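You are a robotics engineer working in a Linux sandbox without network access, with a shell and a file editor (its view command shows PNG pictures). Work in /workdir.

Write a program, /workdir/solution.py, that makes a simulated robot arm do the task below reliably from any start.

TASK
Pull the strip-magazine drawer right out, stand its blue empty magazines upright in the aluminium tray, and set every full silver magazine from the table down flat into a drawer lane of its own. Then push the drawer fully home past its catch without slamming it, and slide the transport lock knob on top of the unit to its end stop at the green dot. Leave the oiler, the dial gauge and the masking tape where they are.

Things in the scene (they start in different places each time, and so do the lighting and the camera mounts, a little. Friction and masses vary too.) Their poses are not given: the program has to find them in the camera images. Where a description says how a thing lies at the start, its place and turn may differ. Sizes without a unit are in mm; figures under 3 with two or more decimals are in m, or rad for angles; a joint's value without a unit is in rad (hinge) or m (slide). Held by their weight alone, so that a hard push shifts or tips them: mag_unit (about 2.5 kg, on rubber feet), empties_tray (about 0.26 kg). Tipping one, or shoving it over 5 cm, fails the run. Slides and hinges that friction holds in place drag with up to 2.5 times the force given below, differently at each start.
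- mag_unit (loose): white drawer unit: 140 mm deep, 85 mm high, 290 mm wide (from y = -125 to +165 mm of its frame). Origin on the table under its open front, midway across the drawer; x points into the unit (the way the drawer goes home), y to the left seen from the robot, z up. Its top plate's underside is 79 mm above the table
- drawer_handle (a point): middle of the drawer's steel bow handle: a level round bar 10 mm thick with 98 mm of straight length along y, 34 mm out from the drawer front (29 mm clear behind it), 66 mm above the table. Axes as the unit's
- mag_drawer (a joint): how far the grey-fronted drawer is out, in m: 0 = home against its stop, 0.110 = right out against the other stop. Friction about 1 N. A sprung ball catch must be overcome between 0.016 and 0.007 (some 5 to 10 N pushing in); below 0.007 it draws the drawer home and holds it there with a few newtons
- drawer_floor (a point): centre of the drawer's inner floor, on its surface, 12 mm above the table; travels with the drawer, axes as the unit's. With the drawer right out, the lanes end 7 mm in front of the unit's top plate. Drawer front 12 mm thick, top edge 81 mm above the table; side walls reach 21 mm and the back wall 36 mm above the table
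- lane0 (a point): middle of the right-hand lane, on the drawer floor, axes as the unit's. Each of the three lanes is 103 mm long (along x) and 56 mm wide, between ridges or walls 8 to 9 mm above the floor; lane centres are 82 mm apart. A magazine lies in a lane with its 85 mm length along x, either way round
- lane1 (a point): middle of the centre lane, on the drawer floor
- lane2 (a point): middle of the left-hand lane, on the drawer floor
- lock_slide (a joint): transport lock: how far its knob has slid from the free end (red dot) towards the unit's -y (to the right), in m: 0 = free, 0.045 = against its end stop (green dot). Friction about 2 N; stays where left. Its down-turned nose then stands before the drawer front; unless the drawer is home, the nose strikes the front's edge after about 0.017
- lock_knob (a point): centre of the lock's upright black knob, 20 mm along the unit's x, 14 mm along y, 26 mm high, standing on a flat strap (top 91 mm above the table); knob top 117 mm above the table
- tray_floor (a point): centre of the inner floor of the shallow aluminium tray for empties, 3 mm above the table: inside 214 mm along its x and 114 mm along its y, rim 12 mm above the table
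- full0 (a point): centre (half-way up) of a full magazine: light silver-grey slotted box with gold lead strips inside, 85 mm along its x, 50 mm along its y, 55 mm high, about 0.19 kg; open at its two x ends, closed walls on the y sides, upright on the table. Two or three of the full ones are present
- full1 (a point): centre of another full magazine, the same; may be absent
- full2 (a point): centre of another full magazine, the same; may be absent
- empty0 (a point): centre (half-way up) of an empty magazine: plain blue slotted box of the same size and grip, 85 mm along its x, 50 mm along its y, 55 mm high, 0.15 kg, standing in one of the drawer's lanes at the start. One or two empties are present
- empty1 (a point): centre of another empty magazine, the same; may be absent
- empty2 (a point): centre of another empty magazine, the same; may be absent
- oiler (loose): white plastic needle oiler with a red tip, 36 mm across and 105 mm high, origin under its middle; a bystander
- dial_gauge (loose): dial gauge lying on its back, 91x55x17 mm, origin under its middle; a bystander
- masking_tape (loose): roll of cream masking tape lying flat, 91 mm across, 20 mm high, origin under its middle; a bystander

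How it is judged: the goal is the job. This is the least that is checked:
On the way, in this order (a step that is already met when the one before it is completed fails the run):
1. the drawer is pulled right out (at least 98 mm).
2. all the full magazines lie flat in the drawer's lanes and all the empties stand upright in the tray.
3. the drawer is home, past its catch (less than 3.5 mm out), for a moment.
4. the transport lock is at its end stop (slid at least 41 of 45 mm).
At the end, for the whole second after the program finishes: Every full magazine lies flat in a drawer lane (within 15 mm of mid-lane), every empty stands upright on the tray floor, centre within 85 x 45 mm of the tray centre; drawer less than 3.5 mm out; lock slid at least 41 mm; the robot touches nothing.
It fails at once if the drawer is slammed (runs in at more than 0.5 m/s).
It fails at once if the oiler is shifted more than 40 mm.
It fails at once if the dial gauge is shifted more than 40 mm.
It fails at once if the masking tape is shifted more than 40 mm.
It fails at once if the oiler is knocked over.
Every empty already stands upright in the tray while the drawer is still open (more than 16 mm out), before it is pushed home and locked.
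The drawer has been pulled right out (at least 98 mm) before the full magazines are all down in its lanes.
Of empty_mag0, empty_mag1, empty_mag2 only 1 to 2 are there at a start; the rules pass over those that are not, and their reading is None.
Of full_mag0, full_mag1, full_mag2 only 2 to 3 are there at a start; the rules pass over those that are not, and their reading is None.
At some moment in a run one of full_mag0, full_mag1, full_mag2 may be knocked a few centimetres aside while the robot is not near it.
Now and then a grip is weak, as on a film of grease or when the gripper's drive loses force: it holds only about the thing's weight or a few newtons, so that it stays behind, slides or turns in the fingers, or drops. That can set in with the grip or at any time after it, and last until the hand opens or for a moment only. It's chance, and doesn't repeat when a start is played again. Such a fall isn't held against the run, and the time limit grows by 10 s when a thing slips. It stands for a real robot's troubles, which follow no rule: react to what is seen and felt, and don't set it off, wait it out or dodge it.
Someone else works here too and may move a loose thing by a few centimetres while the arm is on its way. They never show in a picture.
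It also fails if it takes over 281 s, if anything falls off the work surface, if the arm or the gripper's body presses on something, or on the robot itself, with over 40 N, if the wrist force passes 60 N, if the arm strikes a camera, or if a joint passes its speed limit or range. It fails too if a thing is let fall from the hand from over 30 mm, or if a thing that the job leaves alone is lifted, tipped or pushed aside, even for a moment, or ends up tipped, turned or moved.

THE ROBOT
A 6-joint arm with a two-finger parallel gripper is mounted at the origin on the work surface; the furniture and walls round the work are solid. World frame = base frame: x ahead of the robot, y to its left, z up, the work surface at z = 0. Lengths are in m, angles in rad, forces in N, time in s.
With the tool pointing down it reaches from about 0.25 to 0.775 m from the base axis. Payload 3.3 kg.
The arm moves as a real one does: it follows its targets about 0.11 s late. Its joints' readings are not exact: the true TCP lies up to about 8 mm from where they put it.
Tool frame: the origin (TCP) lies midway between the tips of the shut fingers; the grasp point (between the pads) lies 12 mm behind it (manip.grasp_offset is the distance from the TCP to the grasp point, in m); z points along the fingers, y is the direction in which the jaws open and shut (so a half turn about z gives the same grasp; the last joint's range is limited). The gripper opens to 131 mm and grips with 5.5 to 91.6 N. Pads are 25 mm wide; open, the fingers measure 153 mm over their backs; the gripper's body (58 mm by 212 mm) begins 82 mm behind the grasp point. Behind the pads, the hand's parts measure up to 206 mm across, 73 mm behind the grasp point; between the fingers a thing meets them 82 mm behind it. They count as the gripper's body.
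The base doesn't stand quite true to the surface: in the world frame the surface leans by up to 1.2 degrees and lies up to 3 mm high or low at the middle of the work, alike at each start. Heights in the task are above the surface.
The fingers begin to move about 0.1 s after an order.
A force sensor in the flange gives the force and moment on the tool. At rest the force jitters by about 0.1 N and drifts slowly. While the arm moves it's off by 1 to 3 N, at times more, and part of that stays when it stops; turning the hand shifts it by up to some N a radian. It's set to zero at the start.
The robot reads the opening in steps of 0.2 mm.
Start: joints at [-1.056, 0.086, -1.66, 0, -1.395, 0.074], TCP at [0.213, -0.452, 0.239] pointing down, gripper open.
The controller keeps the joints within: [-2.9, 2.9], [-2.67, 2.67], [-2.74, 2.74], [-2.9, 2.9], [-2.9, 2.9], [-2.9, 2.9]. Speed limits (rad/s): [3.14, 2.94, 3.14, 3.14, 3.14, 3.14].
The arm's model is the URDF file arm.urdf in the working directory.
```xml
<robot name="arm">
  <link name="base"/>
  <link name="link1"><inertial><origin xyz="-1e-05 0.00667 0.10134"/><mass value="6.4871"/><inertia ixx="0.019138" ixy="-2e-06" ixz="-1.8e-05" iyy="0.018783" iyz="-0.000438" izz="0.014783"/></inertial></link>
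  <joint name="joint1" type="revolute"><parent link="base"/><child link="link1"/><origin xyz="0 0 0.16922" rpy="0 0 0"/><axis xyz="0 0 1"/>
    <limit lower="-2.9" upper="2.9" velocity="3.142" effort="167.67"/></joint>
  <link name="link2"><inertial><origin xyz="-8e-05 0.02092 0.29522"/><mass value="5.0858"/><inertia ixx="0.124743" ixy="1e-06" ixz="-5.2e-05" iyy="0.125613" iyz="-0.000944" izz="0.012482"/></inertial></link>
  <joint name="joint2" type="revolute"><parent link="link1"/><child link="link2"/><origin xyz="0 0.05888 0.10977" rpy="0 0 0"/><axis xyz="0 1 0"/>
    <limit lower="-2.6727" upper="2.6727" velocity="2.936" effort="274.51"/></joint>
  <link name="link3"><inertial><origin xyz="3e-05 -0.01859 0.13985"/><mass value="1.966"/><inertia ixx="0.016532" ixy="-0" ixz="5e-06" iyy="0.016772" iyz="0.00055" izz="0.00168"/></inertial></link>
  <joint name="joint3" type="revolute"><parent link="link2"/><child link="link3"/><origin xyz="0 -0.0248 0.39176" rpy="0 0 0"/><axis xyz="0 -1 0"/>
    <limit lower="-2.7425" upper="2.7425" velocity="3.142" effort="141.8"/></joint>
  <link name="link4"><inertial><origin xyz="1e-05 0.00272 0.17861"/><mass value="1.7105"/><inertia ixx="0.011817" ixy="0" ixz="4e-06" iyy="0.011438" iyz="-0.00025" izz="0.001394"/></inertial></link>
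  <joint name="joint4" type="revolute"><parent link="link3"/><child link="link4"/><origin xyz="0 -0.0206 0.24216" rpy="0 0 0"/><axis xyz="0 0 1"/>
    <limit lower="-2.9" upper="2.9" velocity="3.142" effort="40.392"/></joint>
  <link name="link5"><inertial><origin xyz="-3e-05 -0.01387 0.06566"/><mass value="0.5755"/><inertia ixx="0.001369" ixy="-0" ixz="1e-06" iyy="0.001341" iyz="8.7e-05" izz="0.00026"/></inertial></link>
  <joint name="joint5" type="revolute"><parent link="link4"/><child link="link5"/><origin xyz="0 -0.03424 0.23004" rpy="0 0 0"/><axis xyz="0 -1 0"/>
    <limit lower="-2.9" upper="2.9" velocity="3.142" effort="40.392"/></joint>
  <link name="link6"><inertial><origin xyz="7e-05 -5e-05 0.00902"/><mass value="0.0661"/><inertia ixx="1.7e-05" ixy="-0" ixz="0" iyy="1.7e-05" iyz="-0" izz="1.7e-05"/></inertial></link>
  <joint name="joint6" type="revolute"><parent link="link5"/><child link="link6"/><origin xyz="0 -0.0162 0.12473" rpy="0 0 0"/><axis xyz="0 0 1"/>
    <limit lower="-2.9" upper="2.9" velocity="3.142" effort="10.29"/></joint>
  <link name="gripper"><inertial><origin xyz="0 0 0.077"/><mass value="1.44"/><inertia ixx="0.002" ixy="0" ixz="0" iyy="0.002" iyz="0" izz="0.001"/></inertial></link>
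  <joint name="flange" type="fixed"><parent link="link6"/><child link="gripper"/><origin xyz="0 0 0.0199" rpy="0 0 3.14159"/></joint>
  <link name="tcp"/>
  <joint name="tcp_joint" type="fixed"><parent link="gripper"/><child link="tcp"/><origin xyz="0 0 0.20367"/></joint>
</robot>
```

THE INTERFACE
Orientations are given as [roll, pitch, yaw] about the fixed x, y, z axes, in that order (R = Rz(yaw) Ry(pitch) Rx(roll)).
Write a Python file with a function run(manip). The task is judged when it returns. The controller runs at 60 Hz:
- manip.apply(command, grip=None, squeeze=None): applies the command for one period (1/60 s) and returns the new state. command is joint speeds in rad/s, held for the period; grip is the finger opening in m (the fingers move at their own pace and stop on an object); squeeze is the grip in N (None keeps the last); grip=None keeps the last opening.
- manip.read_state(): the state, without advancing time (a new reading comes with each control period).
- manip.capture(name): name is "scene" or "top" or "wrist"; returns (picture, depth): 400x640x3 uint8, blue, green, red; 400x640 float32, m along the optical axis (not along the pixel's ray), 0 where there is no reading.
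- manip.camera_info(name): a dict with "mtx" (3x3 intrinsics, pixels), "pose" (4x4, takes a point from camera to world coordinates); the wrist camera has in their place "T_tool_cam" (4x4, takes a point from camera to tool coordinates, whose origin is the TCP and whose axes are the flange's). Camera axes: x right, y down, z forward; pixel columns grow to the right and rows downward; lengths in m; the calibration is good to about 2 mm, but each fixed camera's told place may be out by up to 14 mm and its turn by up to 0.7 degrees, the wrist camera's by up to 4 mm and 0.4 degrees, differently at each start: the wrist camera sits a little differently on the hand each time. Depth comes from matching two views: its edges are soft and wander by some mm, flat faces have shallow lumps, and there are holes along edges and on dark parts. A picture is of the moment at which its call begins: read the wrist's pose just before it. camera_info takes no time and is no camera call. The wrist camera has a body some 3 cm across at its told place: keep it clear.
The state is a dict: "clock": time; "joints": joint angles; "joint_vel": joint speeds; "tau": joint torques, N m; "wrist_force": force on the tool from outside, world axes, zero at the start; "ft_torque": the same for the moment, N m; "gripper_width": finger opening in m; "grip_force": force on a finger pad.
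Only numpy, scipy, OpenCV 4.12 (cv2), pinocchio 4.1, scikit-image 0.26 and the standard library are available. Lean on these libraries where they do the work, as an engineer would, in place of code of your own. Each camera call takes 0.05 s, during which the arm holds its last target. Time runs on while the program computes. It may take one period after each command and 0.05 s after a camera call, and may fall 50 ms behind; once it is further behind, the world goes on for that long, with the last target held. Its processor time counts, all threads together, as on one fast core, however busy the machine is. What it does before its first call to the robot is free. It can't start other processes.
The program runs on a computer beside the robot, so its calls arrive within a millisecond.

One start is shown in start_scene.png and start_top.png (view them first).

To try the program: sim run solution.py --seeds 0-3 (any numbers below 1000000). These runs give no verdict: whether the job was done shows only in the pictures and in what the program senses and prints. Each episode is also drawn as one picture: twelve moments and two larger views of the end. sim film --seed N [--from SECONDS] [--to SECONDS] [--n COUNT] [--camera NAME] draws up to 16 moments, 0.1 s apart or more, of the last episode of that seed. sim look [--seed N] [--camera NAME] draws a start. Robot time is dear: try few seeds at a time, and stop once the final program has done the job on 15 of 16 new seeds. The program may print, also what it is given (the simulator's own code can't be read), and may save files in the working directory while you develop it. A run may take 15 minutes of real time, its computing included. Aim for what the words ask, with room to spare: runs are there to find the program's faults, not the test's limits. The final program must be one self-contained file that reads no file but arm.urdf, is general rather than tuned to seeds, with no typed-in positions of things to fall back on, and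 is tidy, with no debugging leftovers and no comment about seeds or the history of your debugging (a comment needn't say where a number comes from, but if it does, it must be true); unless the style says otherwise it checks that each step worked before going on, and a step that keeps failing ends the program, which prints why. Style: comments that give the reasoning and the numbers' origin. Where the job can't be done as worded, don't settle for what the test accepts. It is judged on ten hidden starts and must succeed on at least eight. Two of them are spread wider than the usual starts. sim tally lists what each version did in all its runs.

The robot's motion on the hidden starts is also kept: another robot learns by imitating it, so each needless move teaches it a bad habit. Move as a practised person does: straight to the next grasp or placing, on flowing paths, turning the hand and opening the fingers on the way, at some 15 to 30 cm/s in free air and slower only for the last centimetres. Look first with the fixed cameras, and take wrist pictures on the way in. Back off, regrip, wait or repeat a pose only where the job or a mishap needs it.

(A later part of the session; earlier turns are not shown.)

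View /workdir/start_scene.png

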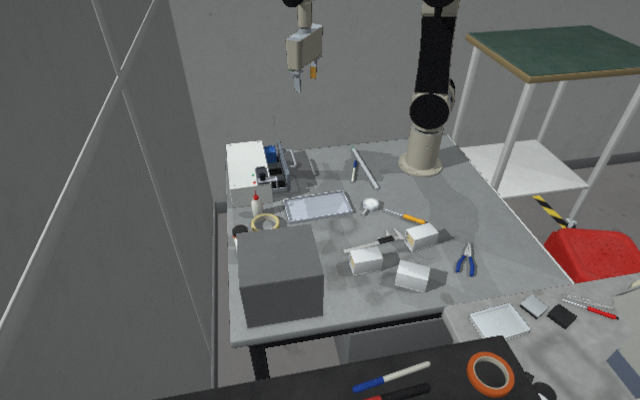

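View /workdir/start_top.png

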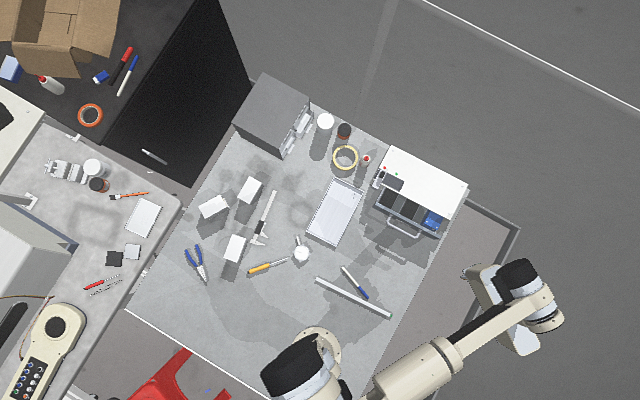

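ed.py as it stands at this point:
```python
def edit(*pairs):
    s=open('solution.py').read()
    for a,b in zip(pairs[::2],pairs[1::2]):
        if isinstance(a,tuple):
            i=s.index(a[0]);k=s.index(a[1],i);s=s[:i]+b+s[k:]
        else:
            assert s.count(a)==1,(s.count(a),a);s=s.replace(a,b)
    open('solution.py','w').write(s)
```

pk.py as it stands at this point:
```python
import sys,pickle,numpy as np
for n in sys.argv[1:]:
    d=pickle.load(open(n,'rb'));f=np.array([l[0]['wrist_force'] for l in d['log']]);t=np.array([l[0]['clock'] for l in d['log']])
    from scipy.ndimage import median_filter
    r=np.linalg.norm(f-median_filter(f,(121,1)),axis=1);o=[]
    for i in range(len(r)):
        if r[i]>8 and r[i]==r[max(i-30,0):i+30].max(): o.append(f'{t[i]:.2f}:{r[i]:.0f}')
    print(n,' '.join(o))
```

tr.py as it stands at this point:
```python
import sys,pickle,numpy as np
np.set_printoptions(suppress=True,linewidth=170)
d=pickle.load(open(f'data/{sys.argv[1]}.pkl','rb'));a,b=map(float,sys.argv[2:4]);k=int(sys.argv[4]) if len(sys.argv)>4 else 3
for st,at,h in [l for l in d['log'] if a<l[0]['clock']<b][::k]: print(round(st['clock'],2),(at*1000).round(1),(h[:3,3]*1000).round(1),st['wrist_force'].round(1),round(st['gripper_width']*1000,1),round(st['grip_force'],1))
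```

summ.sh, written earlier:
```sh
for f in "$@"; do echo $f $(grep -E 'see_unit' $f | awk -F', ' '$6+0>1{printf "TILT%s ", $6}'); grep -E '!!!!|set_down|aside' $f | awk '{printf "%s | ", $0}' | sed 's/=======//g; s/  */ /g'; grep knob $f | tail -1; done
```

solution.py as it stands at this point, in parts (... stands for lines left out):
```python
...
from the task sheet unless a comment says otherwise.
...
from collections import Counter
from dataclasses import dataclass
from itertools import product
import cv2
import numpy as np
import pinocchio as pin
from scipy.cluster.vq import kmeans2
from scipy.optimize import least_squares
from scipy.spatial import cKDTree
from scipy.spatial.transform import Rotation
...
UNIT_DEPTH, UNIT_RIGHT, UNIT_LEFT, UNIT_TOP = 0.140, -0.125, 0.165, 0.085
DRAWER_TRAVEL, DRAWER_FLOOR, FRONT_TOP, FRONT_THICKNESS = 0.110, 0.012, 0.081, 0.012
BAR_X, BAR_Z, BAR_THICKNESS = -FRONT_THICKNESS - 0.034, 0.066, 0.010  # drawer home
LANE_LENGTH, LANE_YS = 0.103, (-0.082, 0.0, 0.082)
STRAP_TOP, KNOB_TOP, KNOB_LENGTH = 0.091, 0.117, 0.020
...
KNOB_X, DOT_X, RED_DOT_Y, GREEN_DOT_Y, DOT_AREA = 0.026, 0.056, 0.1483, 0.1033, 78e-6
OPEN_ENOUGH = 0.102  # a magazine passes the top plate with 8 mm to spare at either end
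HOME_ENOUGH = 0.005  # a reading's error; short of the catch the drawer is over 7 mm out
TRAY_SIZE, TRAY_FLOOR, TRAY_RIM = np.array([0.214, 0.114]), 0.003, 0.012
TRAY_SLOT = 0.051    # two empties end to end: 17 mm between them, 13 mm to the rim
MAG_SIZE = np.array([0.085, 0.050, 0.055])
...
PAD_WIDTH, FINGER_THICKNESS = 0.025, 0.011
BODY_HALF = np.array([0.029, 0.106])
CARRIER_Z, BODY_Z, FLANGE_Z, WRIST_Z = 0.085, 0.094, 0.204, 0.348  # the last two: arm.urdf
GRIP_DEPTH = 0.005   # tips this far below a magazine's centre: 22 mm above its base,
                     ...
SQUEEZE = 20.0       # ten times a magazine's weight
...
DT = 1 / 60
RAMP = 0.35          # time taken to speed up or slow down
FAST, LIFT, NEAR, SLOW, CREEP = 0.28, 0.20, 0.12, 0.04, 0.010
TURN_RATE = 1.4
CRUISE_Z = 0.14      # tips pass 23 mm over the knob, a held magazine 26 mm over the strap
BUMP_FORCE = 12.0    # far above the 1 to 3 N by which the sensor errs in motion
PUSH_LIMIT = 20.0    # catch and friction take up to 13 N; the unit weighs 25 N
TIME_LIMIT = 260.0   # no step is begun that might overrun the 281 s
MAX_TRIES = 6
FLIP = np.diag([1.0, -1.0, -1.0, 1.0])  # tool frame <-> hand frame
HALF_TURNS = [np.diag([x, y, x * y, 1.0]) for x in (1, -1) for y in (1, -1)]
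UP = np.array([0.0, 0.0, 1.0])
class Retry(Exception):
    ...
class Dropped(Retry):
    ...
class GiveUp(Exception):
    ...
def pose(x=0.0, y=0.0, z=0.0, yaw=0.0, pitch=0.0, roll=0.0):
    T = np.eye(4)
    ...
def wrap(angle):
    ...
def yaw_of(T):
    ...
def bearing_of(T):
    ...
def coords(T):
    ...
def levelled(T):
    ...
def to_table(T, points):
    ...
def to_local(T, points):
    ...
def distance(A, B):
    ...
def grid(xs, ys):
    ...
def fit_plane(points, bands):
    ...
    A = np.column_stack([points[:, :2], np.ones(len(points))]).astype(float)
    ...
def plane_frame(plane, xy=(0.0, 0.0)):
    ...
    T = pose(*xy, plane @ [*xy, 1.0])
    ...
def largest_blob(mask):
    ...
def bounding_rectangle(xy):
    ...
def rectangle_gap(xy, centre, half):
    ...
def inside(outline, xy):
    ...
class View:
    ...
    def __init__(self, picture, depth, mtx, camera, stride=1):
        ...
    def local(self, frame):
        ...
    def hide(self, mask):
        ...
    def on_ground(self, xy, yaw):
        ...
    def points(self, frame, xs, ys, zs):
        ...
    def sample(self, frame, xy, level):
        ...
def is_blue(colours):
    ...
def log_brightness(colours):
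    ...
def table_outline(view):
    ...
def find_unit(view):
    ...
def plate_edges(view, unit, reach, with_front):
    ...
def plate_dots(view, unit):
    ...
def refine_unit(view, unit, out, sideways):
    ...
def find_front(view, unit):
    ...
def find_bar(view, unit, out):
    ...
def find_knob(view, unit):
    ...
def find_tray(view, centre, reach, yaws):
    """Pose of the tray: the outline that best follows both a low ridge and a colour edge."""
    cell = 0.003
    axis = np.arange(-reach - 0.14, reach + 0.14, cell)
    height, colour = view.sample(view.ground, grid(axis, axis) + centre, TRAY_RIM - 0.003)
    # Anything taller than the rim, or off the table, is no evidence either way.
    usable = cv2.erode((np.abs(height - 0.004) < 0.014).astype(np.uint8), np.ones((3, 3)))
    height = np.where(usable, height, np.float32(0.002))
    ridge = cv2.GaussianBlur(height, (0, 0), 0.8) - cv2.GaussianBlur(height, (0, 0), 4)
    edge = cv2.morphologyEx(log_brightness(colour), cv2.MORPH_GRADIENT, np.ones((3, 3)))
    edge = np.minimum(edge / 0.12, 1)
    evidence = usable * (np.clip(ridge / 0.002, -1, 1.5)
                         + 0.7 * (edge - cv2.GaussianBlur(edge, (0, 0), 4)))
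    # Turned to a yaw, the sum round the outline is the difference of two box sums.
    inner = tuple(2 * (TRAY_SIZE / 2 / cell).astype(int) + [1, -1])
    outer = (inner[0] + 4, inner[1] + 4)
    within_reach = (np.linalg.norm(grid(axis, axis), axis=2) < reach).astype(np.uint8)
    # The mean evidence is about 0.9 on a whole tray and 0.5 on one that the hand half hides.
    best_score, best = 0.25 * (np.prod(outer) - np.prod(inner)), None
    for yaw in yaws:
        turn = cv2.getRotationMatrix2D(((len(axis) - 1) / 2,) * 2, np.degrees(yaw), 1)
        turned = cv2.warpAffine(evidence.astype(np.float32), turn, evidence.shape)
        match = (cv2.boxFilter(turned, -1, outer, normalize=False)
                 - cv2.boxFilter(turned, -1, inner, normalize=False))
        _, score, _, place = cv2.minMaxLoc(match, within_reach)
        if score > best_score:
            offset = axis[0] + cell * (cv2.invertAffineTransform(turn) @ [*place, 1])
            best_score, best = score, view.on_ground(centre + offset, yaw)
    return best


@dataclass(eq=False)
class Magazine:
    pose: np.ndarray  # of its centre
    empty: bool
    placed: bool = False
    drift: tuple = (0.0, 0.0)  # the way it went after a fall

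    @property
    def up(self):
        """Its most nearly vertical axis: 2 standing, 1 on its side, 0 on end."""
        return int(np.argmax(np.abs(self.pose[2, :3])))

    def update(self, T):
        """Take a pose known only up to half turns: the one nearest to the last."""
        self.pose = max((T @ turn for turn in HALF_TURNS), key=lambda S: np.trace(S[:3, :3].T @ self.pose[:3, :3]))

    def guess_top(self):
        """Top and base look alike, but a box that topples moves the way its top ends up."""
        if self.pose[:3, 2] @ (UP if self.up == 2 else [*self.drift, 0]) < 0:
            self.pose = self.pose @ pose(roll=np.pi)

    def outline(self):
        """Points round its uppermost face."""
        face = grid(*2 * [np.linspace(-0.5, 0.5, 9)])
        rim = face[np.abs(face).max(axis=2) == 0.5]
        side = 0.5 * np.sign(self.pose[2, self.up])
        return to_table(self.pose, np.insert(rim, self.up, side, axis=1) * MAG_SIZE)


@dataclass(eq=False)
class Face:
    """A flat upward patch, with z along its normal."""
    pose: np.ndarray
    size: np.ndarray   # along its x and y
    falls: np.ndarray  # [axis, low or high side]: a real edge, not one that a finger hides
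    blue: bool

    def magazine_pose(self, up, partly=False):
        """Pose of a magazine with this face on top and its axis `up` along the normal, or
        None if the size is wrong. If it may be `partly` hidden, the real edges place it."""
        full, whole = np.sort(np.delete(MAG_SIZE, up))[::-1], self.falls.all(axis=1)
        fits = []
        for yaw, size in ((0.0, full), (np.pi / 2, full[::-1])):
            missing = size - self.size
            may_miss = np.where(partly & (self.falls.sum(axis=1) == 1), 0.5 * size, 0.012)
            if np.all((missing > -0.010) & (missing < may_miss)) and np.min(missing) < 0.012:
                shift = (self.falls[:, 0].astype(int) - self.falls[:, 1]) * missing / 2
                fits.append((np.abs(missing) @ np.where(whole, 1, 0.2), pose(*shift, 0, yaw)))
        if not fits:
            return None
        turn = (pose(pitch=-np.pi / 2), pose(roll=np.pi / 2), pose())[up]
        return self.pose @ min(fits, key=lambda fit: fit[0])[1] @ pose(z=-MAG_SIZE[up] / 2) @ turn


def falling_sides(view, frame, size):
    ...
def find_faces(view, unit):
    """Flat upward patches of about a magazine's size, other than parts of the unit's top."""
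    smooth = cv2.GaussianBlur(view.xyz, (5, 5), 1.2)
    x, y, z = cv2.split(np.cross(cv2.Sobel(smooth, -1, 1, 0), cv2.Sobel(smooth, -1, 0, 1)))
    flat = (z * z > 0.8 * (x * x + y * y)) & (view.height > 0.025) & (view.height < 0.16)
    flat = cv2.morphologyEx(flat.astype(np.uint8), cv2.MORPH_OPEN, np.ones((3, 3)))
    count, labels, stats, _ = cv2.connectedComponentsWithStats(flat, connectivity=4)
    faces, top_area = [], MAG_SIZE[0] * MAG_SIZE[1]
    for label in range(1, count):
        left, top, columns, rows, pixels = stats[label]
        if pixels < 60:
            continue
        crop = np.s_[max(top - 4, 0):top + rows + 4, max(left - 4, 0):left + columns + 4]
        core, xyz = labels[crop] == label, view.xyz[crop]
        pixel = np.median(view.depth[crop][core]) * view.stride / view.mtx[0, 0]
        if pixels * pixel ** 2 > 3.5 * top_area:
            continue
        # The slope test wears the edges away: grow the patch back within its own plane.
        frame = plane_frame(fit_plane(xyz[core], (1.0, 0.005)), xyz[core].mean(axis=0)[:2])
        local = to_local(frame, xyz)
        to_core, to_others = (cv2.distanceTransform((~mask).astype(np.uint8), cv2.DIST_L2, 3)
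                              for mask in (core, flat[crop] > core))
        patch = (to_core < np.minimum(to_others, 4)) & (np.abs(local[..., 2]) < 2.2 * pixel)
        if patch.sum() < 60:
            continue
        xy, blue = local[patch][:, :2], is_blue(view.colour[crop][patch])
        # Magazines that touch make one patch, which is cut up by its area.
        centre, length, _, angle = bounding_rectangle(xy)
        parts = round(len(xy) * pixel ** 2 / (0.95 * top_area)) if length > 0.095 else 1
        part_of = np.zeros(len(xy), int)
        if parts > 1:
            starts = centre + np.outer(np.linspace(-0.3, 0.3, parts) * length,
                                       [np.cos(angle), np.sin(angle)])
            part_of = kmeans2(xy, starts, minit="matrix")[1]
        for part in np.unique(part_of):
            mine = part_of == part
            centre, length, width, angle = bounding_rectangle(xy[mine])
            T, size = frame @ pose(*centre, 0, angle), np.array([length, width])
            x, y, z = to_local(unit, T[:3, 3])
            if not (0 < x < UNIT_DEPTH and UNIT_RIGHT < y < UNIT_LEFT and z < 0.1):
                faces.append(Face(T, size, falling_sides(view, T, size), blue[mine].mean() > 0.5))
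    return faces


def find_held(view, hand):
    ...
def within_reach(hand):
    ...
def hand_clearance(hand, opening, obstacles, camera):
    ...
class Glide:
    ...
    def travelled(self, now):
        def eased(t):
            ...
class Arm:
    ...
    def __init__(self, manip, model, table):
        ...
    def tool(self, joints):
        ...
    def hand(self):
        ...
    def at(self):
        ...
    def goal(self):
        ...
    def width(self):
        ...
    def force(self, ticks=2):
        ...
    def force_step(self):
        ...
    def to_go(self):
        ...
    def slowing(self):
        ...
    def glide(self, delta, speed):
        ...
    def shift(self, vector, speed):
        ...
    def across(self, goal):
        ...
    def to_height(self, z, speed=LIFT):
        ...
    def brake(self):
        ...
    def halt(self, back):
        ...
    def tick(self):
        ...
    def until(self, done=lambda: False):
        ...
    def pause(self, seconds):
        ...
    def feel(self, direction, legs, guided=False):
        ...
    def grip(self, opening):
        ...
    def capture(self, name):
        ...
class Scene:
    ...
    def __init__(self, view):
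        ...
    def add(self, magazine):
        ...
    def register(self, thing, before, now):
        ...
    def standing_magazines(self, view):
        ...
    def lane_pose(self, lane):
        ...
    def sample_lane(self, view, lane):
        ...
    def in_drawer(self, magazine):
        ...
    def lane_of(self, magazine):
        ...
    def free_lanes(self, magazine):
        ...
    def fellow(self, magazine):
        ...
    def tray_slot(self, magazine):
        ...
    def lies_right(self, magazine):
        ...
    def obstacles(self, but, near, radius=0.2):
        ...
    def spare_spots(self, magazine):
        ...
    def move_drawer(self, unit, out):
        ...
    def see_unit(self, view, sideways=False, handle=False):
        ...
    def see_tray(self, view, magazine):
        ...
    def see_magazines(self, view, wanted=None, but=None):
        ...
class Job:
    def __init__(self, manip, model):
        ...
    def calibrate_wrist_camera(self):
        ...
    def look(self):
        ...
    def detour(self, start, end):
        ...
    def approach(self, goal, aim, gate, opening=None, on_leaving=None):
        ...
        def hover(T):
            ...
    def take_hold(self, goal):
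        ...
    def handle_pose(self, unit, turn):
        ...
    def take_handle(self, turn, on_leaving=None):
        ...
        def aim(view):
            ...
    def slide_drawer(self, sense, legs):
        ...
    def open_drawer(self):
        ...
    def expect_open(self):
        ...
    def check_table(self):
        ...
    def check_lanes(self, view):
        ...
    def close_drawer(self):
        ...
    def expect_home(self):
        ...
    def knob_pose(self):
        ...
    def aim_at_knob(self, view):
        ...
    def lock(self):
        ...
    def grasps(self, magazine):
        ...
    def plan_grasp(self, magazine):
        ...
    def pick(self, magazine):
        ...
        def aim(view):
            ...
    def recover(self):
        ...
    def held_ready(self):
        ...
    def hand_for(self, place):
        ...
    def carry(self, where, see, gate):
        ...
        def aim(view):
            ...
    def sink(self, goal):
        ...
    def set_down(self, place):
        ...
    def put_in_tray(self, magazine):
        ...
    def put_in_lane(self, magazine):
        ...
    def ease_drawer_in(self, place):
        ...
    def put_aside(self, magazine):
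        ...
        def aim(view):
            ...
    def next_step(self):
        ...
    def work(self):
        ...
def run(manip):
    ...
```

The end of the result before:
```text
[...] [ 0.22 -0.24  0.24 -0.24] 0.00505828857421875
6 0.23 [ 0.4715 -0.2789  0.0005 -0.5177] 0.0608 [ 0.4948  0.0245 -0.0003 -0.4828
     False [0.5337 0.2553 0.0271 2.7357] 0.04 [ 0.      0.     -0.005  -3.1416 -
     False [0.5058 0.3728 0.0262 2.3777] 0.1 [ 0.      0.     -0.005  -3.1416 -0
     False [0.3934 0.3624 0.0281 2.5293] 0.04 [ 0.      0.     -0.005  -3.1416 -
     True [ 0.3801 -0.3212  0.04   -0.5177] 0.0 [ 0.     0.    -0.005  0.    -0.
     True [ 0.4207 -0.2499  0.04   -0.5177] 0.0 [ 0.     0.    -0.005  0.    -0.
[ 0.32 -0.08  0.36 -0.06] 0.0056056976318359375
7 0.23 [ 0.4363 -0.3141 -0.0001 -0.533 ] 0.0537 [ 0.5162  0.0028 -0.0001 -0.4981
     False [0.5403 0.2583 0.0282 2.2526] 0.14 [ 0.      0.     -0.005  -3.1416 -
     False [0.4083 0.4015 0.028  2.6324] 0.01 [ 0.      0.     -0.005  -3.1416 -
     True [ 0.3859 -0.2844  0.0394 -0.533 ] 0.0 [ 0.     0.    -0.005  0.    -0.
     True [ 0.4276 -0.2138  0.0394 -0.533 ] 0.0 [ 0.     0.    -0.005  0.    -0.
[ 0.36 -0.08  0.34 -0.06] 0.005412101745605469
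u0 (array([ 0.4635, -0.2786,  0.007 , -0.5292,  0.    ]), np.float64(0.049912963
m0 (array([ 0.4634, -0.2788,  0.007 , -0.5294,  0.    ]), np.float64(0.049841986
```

```bash
cd /workdir; cat > e7.py <<'E'
from ed import edit
edit("    blue: bool\n","    blue: bool\n    slack: float       # by how much its size may be wrong\n",
"0.5 * size, 0.012)","0.5 * size, self.slack)",
"(missing > -0.010) & (missing < may_miss)) and np.min(missing) < 0.012","(missing > -self.slack) & (missing < may_miss)) and min(missing) < self.slack",
"faces.append(Face(T, size, falling_sides(view, T, size), blue[mine].mean() > 0.5))","faces.append(Face(T, size, falling_sides(view, T, size), blue[mine].mean() > 0.5,\n                                  slack=0.006 + 3 * pixel))")
E
python3 e7.py; rm data/r*; python3 mkdev.py; time sim run dev.py --seeds 6-13; sh summ.sh data/r*.txt; python3 pk.py data/r*.pkl
```

```text
seed 6: ran (58.23 s, 0.62 s of it while the program computed)
  peaks (forces smoothed over 0.04 s; joint_speed as a share of its limit): {'wrist_N': 14.52, 'joint_speed': 0.58}; upsets: ['full_mag0 knocked at 20.4 s']
  printed:
    Done: magazines exchanged, drawer home and locked.
    data/r2281797 finished at 56.5
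seed 7: ran (53.95 s, 0.65 s of it while the program computed)
  peaks (forces smoothed over 0.04 s; joint_speed as a share of its limit): {'wrist_N': 17.09, 'joint_speed': 0.65}; upsets: ['full_mag0 knocked at 31.2 s']
  printed:
    20.4 s: the drawer is only 101 mm out
    27.8 s: the magazine slipped out of the fingers
    Done: magazines exchanged, drawer home and locked.
    data/r2281889 finished at 52.1
seed 8: ran (46.14 s, 0.39 s of it while the program computed)
  peaks (forces smoothed over 0.04 s; joint_speed as a share of its limit): {'wrist_N': 15.93, 'joint_speed': 0.6}; upsets: ['full_mag1 knocked at 20.4 s', 'full_mag0 was moved 16 mm at 27.3 s']
  printed:
    Done: magazines exchanged, drawer home and locked.
    data/r2281933 finished at 44.7
seed 9: ran (42.66 s, 0.38 s of it while the program computed)
  peaks (forces smoothed over 0.04 s; joint_speed as a share of its limit): {'wrist_N': 16.64, 'joint_speed': 0.54}; upsets: ['full_mag0 was moved 22 mm at 13.4 s']
  printed:
    14.9 s: the magazine slipped out of the fingers
    Done: magazines exchanged, drawer home and locked.
    data/r2281888 finished at 41.1
seed 10: ran (45.73 s, 0.53 s of it while the program computed)
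  peaks (forces smoothed over 0.04 s; joint_speed as a share of its limit): {'wrist_N': 21.11, 'joint_speed': 0.64}; upsets: ['full_mag0 knocked at 16.8 s']
  printed:
    Done: magazines exchanged, drawer home and locked.
    data/r2282564 finished at 44.1
seed 11: stopped at 34.21 s: the force at the wrist passed 60 N (34.21 s, 0.15 s of it while the program computed)
  peaks (forces smoothed over 0.04 s; joint_speed as a share of its limit): {'wrist_N': 64.8, 'joint_speed': 0.59}; upsets: ['full_mag2 knocked at 24.0 s']
  printed:
    27.4 s: the goal is not in the wrist camera's sight
    28.5 s: the goal is not in the wrist camera's sight
    29.7 s: the goal is not in the wrist camera's sight
    31.1 s: the goal is not in the wrist camera's sight
    32.4 s: the goal is not in the wrist camera's sight
seed 12: ran (47.41 s, 0.21 s of it while the program computed)
  peaks (forces smoothed over 0.04 s; joint_speed as a share of its limit): {'wrist_N': 15.08, 'joint_speed': 0.62}; upsets: ['full_mag0 knocked at 16.4 s']
  printed:
    Done: magazines exchanged, drawer home and locked.
    data/r2282624 finished at 45.9
seed 13: ran (40.23 s, 0.37 s of it while the program computed)
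  peaks (forces smoothed over 0.04 s; joint_speed as a share of its limit): {'wrist_N': 13.85, 'joint_speed': 0.59}; upsets: ['full_mag1 was moved 32 mm at 13.1 s']
  printed:
    Done: magazines exchanged, drawer home and locked.
    data/r2282616 finished at 38.8
seed 6 drawn, picture: /workdir/pics/film_32_6.png
seed 7 drawn, picture: /workdir/pics/film_32_7.png
seed 8 drawn, picture: /workdir/pics/film_32_8.png
seed 9 drawn, picture: /workdir/pics/film_32_9.png
seed 10 drawn, picture: /workdir/pics/film_32_10.png
seed 11 drawn, picture: /workdir/pics/film_32_11.png
seed 12 drawn, picture: /workdir/pics/film_32_12.png
seed 13 drawn, picture: /workdir/pics/film_32_13.png
8 run
data/r2281797.txt
 10.03- 11.42 set_down [0.4, 0.2, 0.6] | 17.40- 18.90 set_down [0.4, 0.3, -0.7] | 24.95- 26.27 set_down [0.6, 0.2, 1.2] | 34.00- 35.45 set_down [0.5, 0.0, -0.2] | 45.27- 46.32 set_down [2.4, -0.0, 0.3] |  56.49- 56.49 aim_at_knob [0.02517438 0.10435546]
data/r2281888.txt
 10.39- 11.69 set_down [0.1, 0.6, 1.4] | 14.41- 14.88 put_in_lane !!!! the magazine slipped out of the fingers | 20.12- 21.71 set_down [0.4, 0.0, -1.5] | 29.48- 30.98 set_down [0.4, -0.1, -0.6] |  41.14- 41.14 aim_at_knob [0.0260825  0.10465878]
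data/r2281889.txt
 10.11- 11.44 set_down [0.5, 0.2, 1.1] | 17.79- 19.18 set_down [0.5, -0.1, 0.4] | 19.18- 20.46 pick !!!! the drawer is only 101 mm out | 27.32- 27.79 put_in_tray !!!! the magazine slipped out of the fingers | 32.27- 33.54 set_down [0.6, 0.3, 1.7] | 40.61- 42.02 set_down [0.6, -0.0, 0.2] |  52.11- 52.11 aim_at_knob [0.02539845 0.10407255]
data/r2281933.txt
 9.56- 10.88 set_down [0.2, 0.4, 1.3] | 17.62- 19.23 set_down [0.4, 0.1, -1.7] | 24.61- 25.96 set_down [0.4, 0.3, 0.7] | 32.92- 34.42 set_down [0.5, 0.0, -0.6] |  44.66- 44.66 aim_at_knob [0.02610675 0.10520383]
data/r2282564.txt
 10.07- 11.38 set_down [0.3, 0.3, 1.2] | 17.97- 19.45 set_down [0.5, -0.1, -0.5] | 24.30- 25.63 set_down [0.4, 0.1, 1.1] | 32.45- 33.92 set_down [0.5, -0.1, -0.3] |  44.07- 44.07 aim_at_knob [0.02550852 0.10470311]
data/r2282616.txt
 10.62- 11.93 set_down [0.6, 0.2, 1.3] | 18.07- 19.50 set_down [0.5, 0.0, -0.0] | 27.40- 28.78 set_down [0.4, 0.3, 0.4] |  38.77- 38.77 aim_at_knob [0.02554059 0.10417101]
data/r2282624.txt
 10.40- 11.78 set_down [0.2, 0.7, 0.7] | 18.72- 20.13 set_down [0.4, 0.2, 0.1] | 25.70- 27.02 set_down [0.5, 0.3, 1.3] | 34.40- 35.82 set_down [0.4, 0.0, 0.0] |  45.93- 45.93 aim_at_knob [0.02626827 0.10469676]
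data/r2281797.pkl 3.37:9 4.32:9 11.23:15 26.13:13 46.13:10 50.61:13 51.54:9
data/r2281888.pkl 11.54:18 35.46:15 39.19:14 40.23:9
data/r2281889.pkl 2.92:9 23.41:12 30.34:9 33.41:11 46.39:17 50.21:9
data/r2281933.pkl 4.22:10 10.69:17 19.04:8 38.09:9 38.94:13 42.71:8 43.76:10
data/r2282564.pkl 11.20:18 25.45:24 38.43:15 39.03:8 42.17:9
data/r2282616.pkl 3.40:13 4.45:10 11.78:9 33.25:13 33.90:10 36.83:9 37.82:8
data/r2282624.pkl 3.33:12 4.17:10 11.60:15 26.83:17 38.83:9 40.22:13 41.07:13

real	3m18.271s
user	0m0.046s
sys	0m0.011s
```

```bash
cd /workdir; sim film --seed 11 --from 23.6 --to 34.2 --n 16 --camera wrist;  awk '$1+0>15 && $1+0<26' data/r2281889.txt | cut -c1-200; python3 tr.py r2281889 17.6 19.3 5;ls -t pics | head -1
```

View /workdir/pics/film_32_11.png

```text
picture: /workdir/pics/part_2_11.png
 17.04- 17.14 look (11, [411.6, -215.1, 142.4, -571.6, 0.6], [1.4, 0.0, -0.1, 0.0, 10.8, 0.0])
 17.14- 17.14 see_unit (True, [445.8, -310.8, 1.6, -526.3, 0.0], 109.7)
 17.38- 17.48 look (12, [395.1, -279.0, 140.3, -532.3, -12.3], [1.4, 0.0, -0.1, 0.0, 10.3, 0.0])
 17.48- 17.48 see_unit (True, [445.2, -310.3, 1.8, -526.3, 0.0], 109.7)
 17.79- 18.96 feel (True, [394.0, -280.6, 42.1, -526.2])
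 18.96- 19.18 grip 63.0
 17.79- 19.18 set_down [0.5, -0.1, 0.4]
 19.84- 19.94 look (13, [401.0, -268.5, 126.6, -531.8, -9.2], '')
 19.94- 19.94 see_unit (True, [445.2, -310.5, 1.8, -526.9, 0.0], 109.7)
 19.94- 19.94 see_magazines [(0, [395.6, -280.5, 41.7, -530.4, 5.3, -2.5]), (1, [433.1, -207.9, 41.5, -584.1, 3.1, -1.1])]
 20.36- 20.46 look (14, [435.1, -211.2, 127.4, -586.3, -6.5], '')
 20.46- 20.46 see_unit (True, [445.6, -311.6, 1.6, -525.6, 0.0], 101.5)
 19.18- 20.46 pick !!!! the drawer is only 101 mm out
 21.88- 21.98 look (15, [351.5, -229.2, 141.8, -1684.8, -1.9], '')
 21.98- 21.98 see_unit (True, [445.2, -308.9, 1.5, -534.6, 0.0], 107.5)
 22.38- 22.48 look (16, [316.1, -231.2, 130.9, -2098.0, -1.7], '')
 22.48- 22.48 see_unit (True, [444.4, -308.0, 1.7, -527.6, 0.0], 107.3)
 23.18- 23.46 grip 9.4
 23.46- 23.94 feel (True, [311.2, -230.2, 56.0, -2098.6])
 23.94- 24.19 grip 27.7
 20.46- 24.19 open_drawer =======
 25.59- 25.69 look (17, [401.8, -215.3, 142.1, -973.3, -3.1], '')
 25.69- 25.69 see_unit (True, [445.9, -310.7, 1.4, -526.9, 0.0], 108.5)
 25.69- 25.69 see_magazines [(0, [395.7, -280.0, 41.2, -494.7, 6.6, 0.4]), (1, [432.5, -208.1, 41.3, -506.9, 2.6, -0.0])]
 24.19- 27.32 pick =======
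17.61 [ 393.9 -280.6  121.1 -526.3  -10.5    0. ] [ 395.4 -280.8  129.5] [-1.2  1.  -1.5] 49.9 20.0
17.69 [ 393.6 -280.4  110.9 -526.3  -10.4    0. ] [ 394.9 -280.5  124.6] [-1.1  0.6 -0.7] 49.9 20.0
17.77 [ 393.6 -280.4   96.  -526.3  -10.3    0. ] [ 395.4 -280.6  117. ] [-0.9  1.6 -0.5] 49.9 20.0
17.86 [ 393.6 -280.4   79.8 -526.3  -10.3    0. ] [ 395.6 -280.4  104.1] [-1.5  0.7 -1.5] 49.9 20.0
17.94 [ 393.6 -280.4   66.  -526.3  -10.3    0. ] [ 395.2 -279.9   88. ] [-0.4  1.4 -1.7] 49.9 20.0
18.02 [ 393.6 -280.4   56.7 -526.3  -10.3    0. ] [ 394.4 -279.2   72.4] [-0.7  0.5 -1.8] 49.9 20.0
18.11 [ 393.6 -280.4   51.7 -526.3  -10.3    0. ] [ 393.8 -278.8   60.4] [-1.1  1.2 -3. ] 49.9 20.0
18.19 [ 393.6 -280.4   49.1 -526.3  -10.3    0. ] [ 393.6 -279.1   53.4] [-1.1  1.  -2.6] 49.9 20.0
18.27 [ 393.6 -280.4   47.4 -526.3  -10.3    0. ] [ 394.  -279.8   50.4] [-1.2  0.6 -1.7] 49.9 20.0
18.36 [ 393.6 -280.4   46.4 -526.3  -10.3    0. ] [ 394.4 -280.4   49. ] [-1.3  0.7 -1.5] 49.9 20.0
18.44 [ 393.6 -280.4   45.6 -526.3  -10.3    0. ] [ 394.5 -280.6   47.9] [-1.   0.7 -1.5] 49.9 20.0
18.52 [ 393.6 -280.4   44.8 -526.3  -10.3    0. ] [ 394.4 -280.7   47. ] [-1.1  1.3 -1.6] 49.9 20.0
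18.61 [ 393.6 -280.4   44.1 -526.3  -10.3    0. ] [ 394.3 -280.7   46.1] [-0.9  0.7 -1.6] 49.9 20.0
18.69 [ 393.6 -280.4   43.3 -526.3  -10.3    0. ] [ 394.2 -280.7   45.1] [-1.3  1.1 -1.4] 49.9 20.0
18.77 [ 393.6 -280.4   42.5 -526.3  -10.3    0. ] [ 394.1 -280.6   44.2] [-0.8  1.  -1.7] 49.9 20.0
18.86 [ 393.6 -280.4   41.6 -526.3  -10.3    0. ] [ 394.  -280.6   43.3] [-0.9  0.9 -1.3] 49.9 20.0
18.94 [ 393.6 -280.4   40.8 -526.3  -10.3    0. ] [ 394.  -280.6   42.4] [-1.1  1.   1.5] 49.9 20.0
19.02 [ 394.  -280.6   42.6 -526.2  -11.4   -0.1] [ 394.  -280.6   41.8] [-1.4  0.6 -0.9] 49.9 20.0
19.11 [ 394.  -280.6   42.6 -526.2  -11.4   -0.1] [ 394.  -280.6   41.8] [-0.9  0.5  0.1] 54.9 0.0
19.19 [ 394.  -280.6   42.6 -526.2  -11.4   -0.1] [ 394.  -280.6   41.8] [-1.   0.7 -0.4] 63.8 0.0
19.27 [ 394.  -280.6   44.  -526.2  -11.4   -0.1] [ 394.  -280.6   41.8] [-1.1  0.5  0.2] 65.5 0.0
part_2_11.png
```

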